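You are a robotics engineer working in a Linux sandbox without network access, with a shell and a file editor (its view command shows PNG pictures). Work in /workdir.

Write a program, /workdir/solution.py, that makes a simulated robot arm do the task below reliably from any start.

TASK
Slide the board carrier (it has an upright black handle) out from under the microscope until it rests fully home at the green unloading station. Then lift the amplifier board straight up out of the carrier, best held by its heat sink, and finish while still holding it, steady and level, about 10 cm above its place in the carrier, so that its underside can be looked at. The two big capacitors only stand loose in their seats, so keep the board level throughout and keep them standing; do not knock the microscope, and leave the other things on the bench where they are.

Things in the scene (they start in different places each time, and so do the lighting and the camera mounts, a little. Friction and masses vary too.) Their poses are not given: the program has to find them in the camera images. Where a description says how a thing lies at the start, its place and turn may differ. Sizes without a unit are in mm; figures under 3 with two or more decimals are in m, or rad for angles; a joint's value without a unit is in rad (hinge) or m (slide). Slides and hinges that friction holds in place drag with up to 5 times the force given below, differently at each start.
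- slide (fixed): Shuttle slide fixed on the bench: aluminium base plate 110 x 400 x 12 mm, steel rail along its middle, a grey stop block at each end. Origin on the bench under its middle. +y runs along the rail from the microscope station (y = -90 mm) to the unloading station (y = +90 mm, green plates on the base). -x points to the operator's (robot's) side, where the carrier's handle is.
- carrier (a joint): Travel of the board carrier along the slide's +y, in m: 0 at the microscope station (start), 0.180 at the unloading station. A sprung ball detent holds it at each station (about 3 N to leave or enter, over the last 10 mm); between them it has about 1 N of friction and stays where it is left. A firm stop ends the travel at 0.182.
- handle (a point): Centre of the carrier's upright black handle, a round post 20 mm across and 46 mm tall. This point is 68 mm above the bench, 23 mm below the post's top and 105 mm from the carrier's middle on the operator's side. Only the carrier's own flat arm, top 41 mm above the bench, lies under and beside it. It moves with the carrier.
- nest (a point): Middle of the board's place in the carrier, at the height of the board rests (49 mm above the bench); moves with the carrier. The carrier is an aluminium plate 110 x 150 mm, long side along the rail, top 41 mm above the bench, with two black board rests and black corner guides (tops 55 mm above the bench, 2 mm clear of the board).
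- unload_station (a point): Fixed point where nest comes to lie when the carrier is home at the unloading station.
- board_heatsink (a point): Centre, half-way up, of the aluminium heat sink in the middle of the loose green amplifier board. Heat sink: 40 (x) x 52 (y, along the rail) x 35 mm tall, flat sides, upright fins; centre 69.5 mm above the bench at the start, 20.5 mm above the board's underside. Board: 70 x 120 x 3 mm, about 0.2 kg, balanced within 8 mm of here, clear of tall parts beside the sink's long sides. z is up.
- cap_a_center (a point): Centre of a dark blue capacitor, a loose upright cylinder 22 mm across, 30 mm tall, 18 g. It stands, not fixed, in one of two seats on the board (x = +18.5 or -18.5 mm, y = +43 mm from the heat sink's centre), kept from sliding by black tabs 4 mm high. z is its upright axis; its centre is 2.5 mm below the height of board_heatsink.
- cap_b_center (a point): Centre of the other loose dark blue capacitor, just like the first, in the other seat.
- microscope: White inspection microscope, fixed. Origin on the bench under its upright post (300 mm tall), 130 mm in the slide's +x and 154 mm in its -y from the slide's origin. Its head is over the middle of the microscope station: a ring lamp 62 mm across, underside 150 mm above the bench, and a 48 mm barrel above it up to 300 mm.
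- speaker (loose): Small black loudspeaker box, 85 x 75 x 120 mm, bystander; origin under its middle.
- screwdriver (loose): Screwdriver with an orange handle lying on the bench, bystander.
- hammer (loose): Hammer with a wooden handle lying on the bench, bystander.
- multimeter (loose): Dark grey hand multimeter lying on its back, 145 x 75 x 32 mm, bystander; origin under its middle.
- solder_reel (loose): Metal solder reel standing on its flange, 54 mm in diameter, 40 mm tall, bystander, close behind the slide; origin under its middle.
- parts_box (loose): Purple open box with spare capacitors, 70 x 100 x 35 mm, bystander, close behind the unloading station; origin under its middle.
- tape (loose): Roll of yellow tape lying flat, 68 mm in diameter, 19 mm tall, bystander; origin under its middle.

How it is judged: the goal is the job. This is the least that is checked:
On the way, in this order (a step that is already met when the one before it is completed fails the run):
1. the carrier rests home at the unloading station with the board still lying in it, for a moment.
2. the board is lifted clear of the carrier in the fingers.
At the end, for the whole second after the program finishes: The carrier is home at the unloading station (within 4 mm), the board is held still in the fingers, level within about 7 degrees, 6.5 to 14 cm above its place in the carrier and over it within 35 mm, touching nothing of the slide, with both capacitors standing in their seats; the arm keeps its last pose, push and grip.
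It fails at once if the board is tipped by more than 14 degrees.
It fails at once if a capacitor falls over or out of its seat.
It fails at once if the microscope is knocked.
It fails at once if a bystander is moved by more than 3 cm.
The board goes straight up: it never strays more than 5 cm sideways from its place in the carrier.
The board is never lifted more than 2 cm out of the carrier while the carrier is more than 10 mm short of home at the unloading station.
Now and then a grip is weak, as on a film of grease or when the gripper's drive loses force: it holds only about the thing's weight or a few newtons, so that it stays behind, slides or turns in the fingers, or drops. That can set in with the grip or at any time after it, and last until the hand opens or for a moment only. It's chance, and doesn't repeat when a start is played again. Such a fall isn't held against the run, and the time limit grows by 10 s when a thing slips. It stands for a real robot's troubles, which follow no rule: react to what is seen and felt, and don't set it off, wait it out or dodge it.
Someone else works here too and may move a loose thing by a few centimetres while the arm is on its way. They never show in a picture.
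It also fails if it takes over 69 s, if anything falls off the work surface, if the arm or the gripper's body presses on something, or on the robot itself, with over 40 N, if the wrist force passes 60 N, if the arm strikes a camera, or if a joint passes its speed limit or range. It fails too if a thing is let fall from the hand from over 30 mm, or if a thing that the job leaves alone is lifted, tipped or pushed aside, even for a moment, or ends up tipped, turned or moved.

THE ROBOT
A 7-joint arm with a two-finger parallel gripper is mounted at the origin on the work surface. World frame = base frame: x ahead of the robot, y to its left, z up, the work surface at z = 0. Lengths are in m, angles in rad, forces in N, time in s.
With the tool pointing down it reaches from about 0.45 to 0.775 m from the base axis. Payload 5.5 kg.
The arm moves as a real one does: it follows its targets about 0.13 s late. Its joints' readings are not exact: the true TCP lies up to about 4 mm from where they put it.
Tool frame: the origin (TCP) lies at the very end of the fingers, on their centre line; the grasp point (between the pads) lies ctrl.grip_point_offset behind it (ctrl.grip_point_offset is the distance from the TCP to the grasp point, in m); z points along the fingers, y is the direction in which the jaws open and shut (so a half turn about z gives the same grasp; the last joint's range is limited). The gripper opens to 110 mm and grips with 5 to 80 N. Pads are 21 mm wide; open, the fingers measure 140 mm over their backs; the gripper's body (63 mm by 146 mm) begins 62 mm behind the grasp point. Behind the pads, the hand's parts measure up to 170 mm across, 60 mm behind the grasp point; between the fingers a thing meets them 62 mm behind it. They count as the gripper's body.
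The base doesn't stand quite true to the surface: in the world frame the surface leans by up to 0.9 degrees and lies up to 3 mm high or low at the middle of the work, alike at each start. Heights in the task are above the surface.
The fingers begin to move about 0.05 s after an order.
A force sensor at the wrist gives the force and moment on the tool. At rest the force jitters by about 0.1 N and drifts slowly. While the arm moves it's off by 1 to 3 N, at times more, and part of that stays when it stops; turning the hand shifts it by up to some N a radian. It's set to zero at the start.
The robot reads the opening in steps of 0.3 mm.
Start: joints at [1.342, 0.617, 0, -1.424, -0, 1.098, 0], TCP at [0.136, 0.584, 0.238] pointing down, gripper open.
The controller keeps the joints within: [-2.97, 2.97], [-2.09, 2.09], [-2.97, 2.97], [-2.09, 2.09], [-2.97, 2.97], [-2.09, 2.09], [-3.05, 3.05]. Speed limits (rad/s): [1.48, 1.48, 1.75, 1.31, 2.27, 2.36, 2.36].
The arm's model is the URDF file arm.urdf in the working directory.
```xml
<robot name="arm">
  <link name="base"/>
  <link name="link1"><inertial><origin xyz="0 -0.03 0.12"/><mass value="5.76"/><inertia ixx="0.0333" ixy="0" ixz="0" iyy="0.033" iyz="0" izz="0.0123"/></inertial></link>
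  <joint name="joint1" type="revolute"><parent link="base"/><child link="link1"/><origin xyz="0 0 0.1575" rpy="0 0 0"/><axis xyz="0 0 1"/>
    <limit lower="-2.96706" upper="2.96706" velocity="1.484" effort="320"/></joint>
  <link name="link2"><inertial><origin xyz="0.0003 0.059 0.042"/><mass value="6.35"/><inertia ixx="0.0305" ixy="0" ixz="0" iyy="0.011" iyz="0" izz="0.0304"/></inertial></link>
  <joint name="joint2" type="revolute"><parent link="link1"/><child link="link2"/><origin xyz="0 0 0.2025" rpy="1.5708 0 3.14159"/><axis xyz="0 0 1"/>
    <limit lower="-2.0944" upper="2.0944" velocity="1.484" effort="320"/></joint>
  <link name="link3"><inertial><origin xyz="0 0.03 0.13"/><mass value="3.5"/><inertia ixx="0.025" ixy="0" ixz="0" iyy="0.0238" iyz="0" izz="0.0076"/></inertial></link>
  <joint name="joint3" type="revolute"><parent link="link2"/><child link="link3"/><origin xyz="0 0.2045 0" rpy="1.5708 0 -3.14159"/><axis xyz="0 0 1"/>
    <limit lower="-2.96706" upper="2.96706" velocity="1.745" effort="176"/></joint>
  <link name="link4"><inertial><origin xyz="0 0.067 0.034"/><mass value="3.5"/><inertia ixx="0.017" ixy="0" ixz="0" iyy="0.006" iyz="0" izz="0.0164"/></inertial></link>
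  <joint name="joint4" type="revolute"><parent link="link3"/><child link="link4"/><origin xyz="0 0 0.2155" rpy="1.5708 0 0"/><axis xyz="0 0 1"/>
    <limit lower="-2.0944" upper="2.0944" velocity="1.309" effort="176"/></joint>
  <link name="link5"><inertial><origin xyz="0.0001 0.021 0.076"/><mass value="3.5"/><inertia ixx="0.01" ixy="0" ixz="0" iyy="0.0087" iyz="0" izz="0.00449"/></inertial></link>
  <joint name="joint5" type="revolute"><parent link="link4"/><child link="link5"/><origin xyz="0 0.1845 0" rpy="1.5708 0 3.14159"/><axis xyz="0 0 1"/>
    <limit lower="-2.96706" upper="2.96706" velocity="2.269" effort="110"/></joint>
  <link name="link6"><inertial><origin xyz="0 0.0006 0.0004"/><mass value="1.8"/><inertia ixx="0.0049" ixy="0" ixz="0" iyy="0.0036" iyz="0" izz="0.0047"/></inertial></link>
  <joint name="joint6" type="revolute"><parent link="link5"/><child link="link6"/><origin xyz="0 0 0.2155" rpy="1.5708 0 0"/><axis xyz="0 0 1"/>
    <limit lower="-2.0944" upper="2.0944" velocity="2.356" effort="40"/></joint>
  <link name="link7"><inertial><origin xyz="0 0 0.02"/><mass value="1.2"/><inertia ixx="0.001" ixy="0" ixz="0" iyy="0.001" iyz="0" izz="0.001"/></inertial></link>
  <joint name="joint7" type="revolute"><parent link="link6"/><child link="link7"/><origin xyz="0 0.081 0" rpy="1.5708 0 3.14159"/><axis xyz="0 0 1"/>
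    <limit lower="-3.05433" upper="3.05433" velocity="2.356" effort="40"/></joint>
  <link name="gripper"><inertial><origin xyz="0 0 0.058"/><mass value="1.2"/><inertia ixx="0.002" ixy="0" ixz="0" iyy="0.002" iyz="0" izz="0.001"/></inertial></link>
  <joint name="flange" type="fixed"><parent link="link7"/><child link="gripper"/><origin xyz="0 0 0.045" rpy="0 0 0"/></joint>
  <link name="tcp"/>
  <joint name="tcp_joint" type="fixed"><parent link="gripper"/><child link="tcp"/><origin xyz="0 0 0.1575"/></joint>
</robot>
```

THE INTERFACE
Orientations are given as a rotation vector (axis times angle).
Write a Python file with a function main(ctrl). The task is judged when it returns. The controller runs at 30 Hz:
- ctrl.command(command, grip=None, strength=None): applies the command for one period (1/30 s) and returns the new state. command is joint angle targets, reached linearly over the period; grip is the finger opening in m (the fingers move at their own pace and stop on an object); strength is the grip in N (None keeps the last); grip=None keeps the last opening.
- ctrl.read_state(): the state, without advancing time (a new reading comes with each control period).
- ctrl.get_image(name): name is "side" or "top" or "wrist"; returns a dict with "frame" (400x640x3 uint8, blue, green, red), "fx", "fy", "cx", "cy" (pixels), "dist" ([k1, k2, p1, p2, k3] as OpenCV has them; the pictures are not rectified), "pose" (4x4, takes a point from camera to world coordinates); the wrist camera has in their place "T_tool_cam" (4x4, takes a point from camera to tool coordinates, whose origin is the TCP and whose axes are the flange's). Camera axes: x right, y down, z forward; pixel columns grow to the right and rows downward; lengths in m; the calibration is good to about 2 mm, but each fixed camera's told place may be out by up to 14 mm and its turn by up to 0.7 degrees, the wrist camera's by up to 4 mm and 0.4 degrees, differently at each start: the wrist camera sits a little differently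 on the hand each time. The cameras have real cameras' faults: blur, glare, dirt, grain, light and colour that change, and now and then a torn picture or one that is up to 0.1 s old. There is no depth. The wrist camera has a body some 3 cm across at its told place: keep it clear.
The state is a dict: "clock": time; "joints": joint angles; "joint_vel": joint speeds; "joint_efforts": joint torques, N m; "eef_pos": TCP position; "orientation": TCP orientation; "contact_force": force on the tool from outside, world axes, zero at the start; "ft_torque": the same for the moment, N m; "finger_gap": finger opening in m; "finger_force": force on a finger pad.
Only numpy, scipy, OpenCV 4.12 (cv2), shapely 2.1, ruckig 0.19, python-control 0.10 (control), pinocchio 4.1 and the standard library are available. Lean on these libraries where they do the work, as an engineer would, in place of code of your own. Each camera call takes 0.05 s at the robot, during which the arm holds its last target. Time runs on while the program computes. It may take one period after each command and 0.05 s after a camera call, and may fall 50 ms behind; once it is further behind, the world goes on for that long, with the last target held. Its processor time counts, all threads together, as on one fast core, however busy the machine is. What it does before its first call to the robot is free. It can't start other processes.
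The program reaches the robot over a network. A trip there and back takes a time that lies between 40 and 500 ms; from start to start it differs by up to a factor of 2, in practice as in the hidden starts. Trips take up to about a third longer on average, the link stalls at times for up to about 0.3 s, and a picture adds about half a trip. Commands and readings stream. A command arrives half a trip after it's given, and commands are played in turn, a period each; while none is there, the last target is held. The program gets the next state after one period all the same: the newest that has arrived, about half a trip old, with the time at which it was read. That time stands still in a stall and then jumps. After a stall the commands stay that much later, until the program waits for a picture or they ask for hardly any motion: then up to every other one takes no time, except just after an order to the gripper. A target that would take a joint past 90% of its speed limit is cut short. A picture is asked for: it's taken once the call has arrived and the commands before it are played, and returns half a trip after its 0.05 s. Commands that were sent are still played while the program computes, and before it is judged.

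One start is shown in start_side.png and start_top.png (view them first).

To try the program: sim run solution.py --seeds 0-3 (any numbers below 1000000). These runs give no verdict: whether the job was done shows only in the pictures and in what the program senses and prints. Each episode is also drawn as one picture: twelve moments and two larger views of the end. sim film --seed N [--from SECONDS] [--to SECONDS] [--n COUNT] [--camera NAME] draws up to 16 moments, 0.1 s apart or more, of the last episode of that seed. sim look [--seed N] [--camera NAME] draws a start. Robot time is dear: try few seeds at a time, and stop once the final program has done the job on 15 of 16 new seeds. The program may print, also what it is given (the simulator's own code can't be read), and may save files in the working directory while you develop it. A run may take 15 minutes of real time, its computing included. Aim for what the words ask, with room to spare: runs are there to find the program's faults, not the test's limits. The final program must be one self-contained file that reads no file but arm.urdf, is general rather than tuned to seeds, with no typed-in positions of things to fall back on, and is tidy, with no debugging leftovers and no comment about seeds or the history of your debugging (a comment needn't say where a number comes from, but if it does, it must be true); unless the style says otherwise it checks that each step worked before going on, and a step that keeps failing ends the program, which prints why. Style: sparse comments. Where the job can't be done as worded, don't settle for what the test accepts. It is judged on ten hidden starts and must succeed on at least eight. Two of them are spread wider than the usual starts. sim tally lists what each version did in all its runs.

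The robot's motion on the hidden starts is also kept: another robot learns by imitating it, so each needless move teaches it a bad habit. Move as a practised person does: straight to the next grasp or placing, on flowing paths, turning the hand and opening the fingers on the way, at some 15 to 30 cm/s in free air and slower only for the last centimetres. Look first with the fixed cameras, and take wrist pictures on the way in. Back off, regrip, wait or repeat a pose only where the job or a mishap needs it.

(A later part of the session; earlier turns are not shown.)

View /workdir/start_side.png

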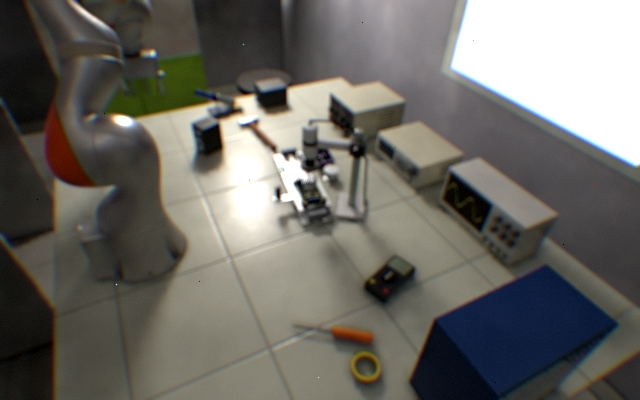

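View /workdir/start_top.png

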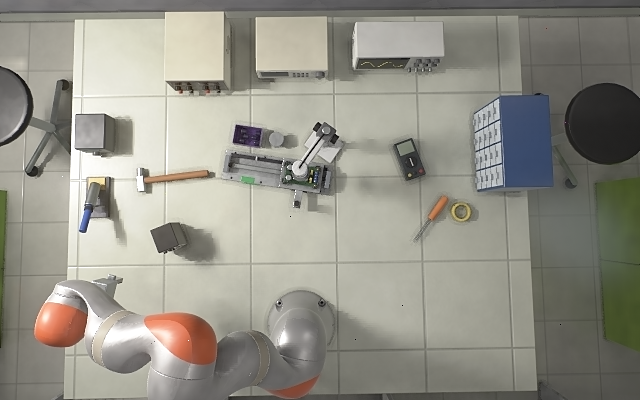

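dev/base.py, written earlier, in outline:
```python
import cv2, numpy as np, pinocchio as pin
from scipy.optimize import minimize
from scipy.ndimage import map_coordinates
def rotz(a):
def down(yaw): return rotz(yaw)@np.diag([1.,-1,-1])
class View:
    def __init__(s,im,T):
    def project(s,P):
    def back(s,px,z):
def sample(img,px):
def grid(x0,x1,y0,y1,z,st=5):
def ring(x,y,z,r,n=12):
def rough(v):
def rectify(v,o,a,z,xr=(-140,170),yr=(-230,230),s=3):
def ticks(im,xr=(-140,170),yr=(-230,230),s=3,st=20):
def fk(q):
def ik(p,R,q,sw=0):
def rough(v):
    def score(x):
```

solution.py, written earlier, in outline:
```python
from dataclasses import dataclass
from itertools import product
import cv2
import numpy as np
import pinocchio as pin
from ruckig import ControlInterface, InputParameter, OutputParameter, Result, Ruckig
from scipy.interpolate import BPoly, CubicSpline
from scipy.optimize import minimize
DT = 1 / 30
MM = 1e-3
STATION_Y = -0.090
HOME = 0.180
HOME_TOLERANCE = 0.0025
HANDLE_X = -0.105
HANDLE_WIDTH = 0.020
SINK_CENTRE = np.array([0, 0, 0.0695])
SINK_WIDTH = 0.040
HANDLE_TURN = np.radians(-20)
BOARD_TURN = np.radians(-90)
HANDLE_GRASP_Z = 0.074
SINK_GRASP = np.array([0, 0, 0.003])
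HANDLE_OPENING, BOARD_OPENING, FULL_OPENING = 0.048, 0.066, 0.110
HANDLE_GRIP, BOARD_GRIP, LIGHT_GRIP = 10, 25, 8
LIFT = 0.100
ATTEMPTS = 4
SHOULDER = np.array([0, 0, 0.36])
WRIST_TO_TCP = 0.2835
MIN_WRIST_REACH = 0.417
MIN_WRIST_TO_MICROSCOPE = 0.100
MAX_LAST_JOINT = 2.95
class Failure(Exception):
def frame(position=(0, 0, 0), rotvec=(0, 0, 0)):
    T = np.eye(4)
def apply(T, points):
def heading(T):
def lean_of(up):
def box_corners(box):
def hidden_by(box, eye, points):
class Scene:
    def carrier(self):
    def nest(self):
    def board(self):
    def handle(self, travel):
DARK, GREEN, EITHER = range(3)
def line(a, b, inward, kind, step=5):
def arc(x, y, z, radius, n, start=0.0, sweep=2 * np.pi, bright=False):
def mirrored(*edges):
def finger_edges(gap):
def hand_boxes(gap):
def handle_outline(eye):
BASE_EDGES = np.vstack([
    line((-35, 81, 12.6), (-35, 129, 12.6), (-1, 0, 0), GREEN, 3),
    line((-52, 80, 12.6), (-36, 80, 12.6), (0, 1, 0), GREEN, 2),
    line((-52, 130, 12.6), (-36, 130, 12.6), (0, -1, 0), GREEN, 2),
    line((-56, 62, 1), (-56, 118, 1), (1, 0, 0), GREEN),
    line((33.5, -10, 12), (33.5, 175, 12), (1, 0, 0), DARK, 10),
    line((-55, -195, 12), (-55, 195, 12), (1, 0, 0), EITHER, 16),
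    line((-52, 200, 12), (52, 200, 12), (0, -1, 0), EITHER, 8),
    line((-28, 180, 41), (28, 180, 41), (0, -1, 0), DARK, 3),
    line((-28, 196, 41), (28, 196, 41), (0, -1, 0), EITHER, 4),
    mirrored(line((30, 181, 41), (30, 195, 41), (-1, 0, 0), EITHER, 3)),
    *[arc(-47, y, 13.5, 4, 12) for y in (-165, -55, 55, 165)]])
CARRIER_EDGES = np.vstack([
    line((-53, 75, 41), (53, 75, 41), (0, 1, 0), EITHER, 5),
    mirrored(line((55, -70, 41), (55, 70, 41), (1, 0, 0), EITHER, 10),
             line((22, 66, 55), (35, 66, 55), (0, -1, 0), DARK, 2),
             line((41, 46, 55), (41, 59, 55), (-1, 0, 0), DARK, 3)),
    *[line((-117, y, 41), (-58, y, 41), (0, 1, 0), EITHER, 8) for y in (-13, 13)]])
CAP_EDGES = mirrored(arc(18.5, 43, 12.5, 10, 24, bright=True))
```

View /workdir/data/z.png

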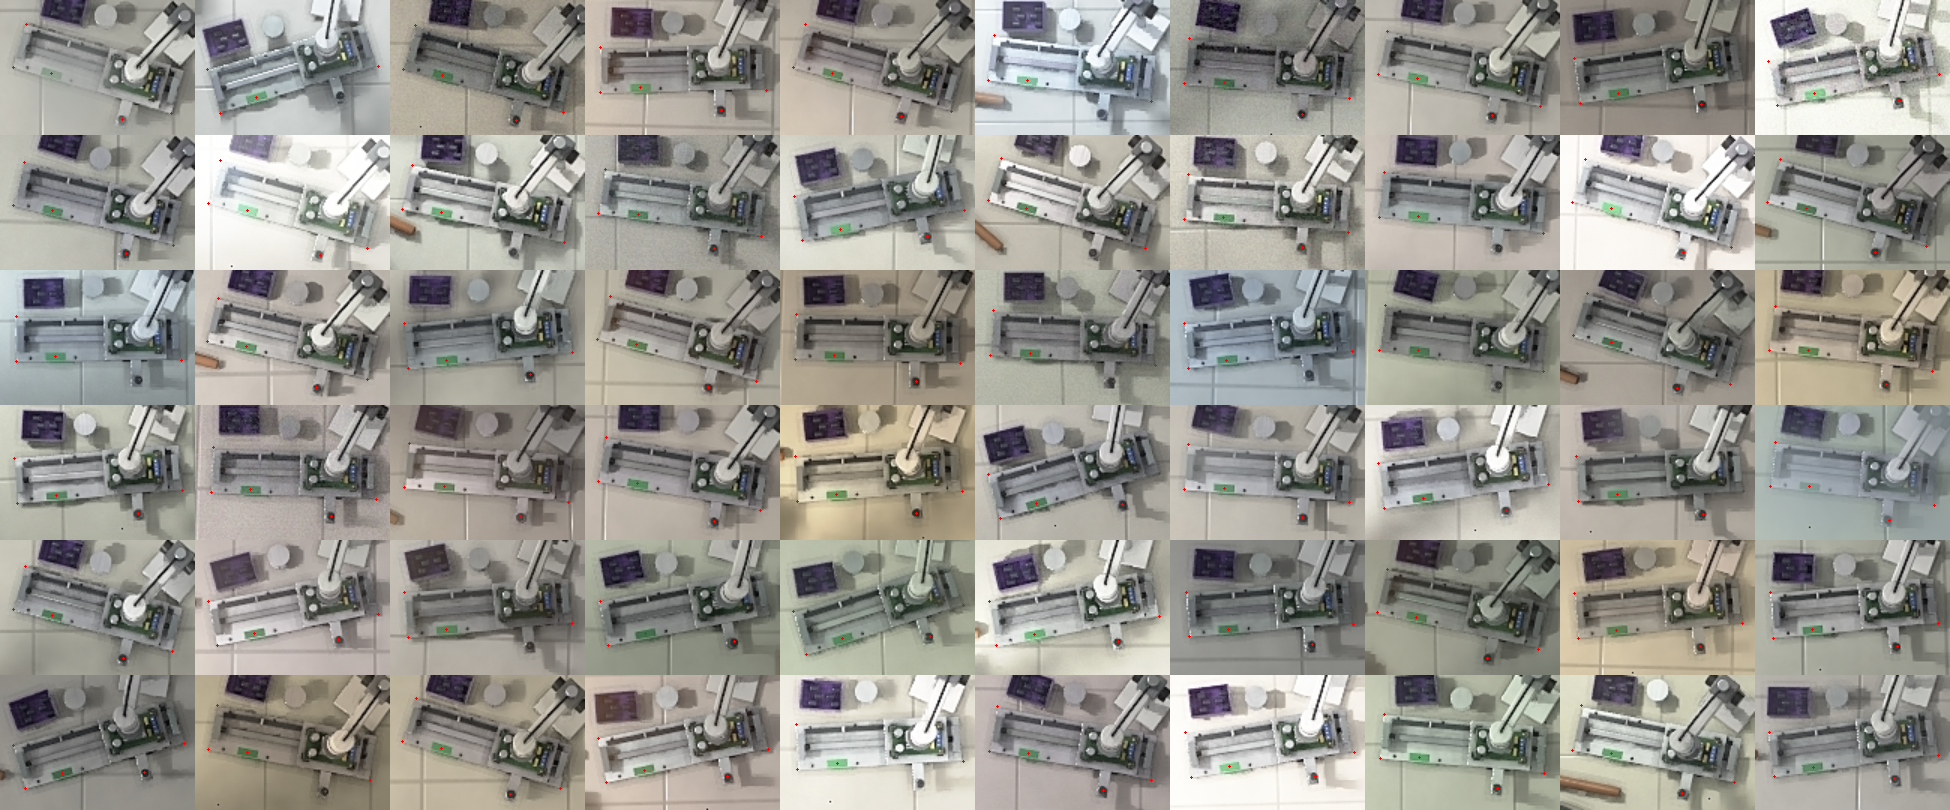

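```bash
cd /workdir; cat > dev/viz.py <<'E'
import sys;sys.path.insert(0,'/workdir')
from solution import *
def draw(fit,k=2):
    im=fit.picture.bgr;im=np.clip(im*(120/np.median(im)),0,255)*(.75+.25*fit.picture.mask[...,None])
    im=cv2.resize(im.astype(np.uint8),None,fx=k,fy=k,interpolation=cv2.INTER_CUBIC)
    px=fit.picture.project(fit.points(fit.x))
    for p,s,m in zip(px,fit.seen,fit.matched):
        if s:cv2.circle(im,tuple(((p+.5)*k*8-4).astype(int)),9,(0,255,255) if m else (0,0,255),-1,cv2.LINE_AA,3)
    return im
E
cat > dev/t8.py <<'E'
import sys;sys.path.insert(0,'dev')
from viz import *
from base import fk
import pickle,time
np.set_printoptions(precision=2,suppress=True,linewidth=200)
d,log,S,M=pickle.load(open(f'data/p3_0.63.pkl','rb'))
M=calibrate_mount(d[1][0],d[1][1]['finger_gap']);sc=Scene(find_slide(d[0][0])[0],0,np.eye(4));out=[]
for i,sd,td,tr in ((2,.042,.002,0),(3,.006,.008,0),(4,.006,.008,0),(5,.006,.008,.162),(6,.006,.18,.18),(7,.006,.008,.162),(8,.006,.008,.162)):
    im,s=d[i];p=Picture(im);p.mask_hand(M,s['finger_gap']);sc.travel=tr;t=time.process_time()
    sc,fit=fit_scene(p,fk(s['joints'])@M,sc,sd,td,False)
    print(i,sc.slide[:3,3]*1000,pin.log3(sc.slide[:3,:3])*1000,round(sc.travel*1000,1),fit.x[7:]*1000,[round(fit.support(fit.part==k),2) for k in range(3)],round(time.process_time()-t,2))
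    if i in(2,6,7):out.append(draw(fit,1.5))
exp=np.linalg.inv(fk(d[8][1]['joints']))@sc.board
for i in (9,10,11):
    im,s=d[i];p=Picture(im);p.mask_hand(M,s['finger_gap']);T,fit=fit_held_board(p,M,exp);print(fit.x*1000,fit.support())
out.append(draw(fit,1.5))
cv2.imwrite('data/z.png',np.vstack([np.hstack(out[:2]),np.hstack(out[2:])]))
E
OMP_NUM_THREADS=1 python3 dev/t8.py
```

View /workdir/data/z.png

```text
2 [648.45  77.37   2.94] [   0.1    -0.23 -254.18] -0.7 [ 0.04 -0.12  0.   -0.    0.    0.28] [np.float64(0.64), np.float64(0.41), np.float64(0.33)] 0.21
3 [646.75  78.45   2.73] [   0.17   -0.94 -256.05] -2.3 [0. 0. 0. 0. 0. 0.] [np.float64(0.66), np.float64(0.4), np.float64(0.0)] 0.07
4 [646.67  77.84   2.52] [   0.01   -0.94 -253.92] 0.4 [0. 0. 0. 0. 0. 0.] [np.float64(0.52), np.float64(0.27), np.float64(0.0)] 0.06
5 [649.83  77.54   2.17] [  -0.62   -0.83 -254.61] 154.9 [0. 0. 0. 0. 0. 0.] [np.float64(0.68), np.float64(0.27), np.float64(0.0)] 0.08
6 [646.92  75.85   2.91] [   1.8    -4.12 -251.78] 164.6 [-0.56 -1.09  0.01  0.01 -0.07  0.5 ] [np.float64(0.53), np.float64(0.77), np.float64(0.85)] 0.24
7 [647.23  75.84   3.25] [   3.45   -6.72 -250.27] 164.9 [-0.48 -1.14  0.01  0.01 -0.08 -0.76] [np.float64(0.53), np.float64(0.71), np.float64(0.87)] 0.06
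8 [648.05  75.64   2.88] [   4.43   -7.68 -247.66] 164.9 [-0.57 -1.24  0.02  0.01  0.01 -0.44] [np.float64(0.38), np.float64(0.83), np.float64(0.7)] 0.06
[-0.12 -0.87 -1.58  7.8  -0.49 -1.1 ] 0.7971014492753623
[-0.23 -0.52 -1.81 26.05 -0.3   0.32] 0.7246376811594203
[-0.18 -0.58 -1.34 20.8  -0.33 -0.03] 0.7681159420289855
```

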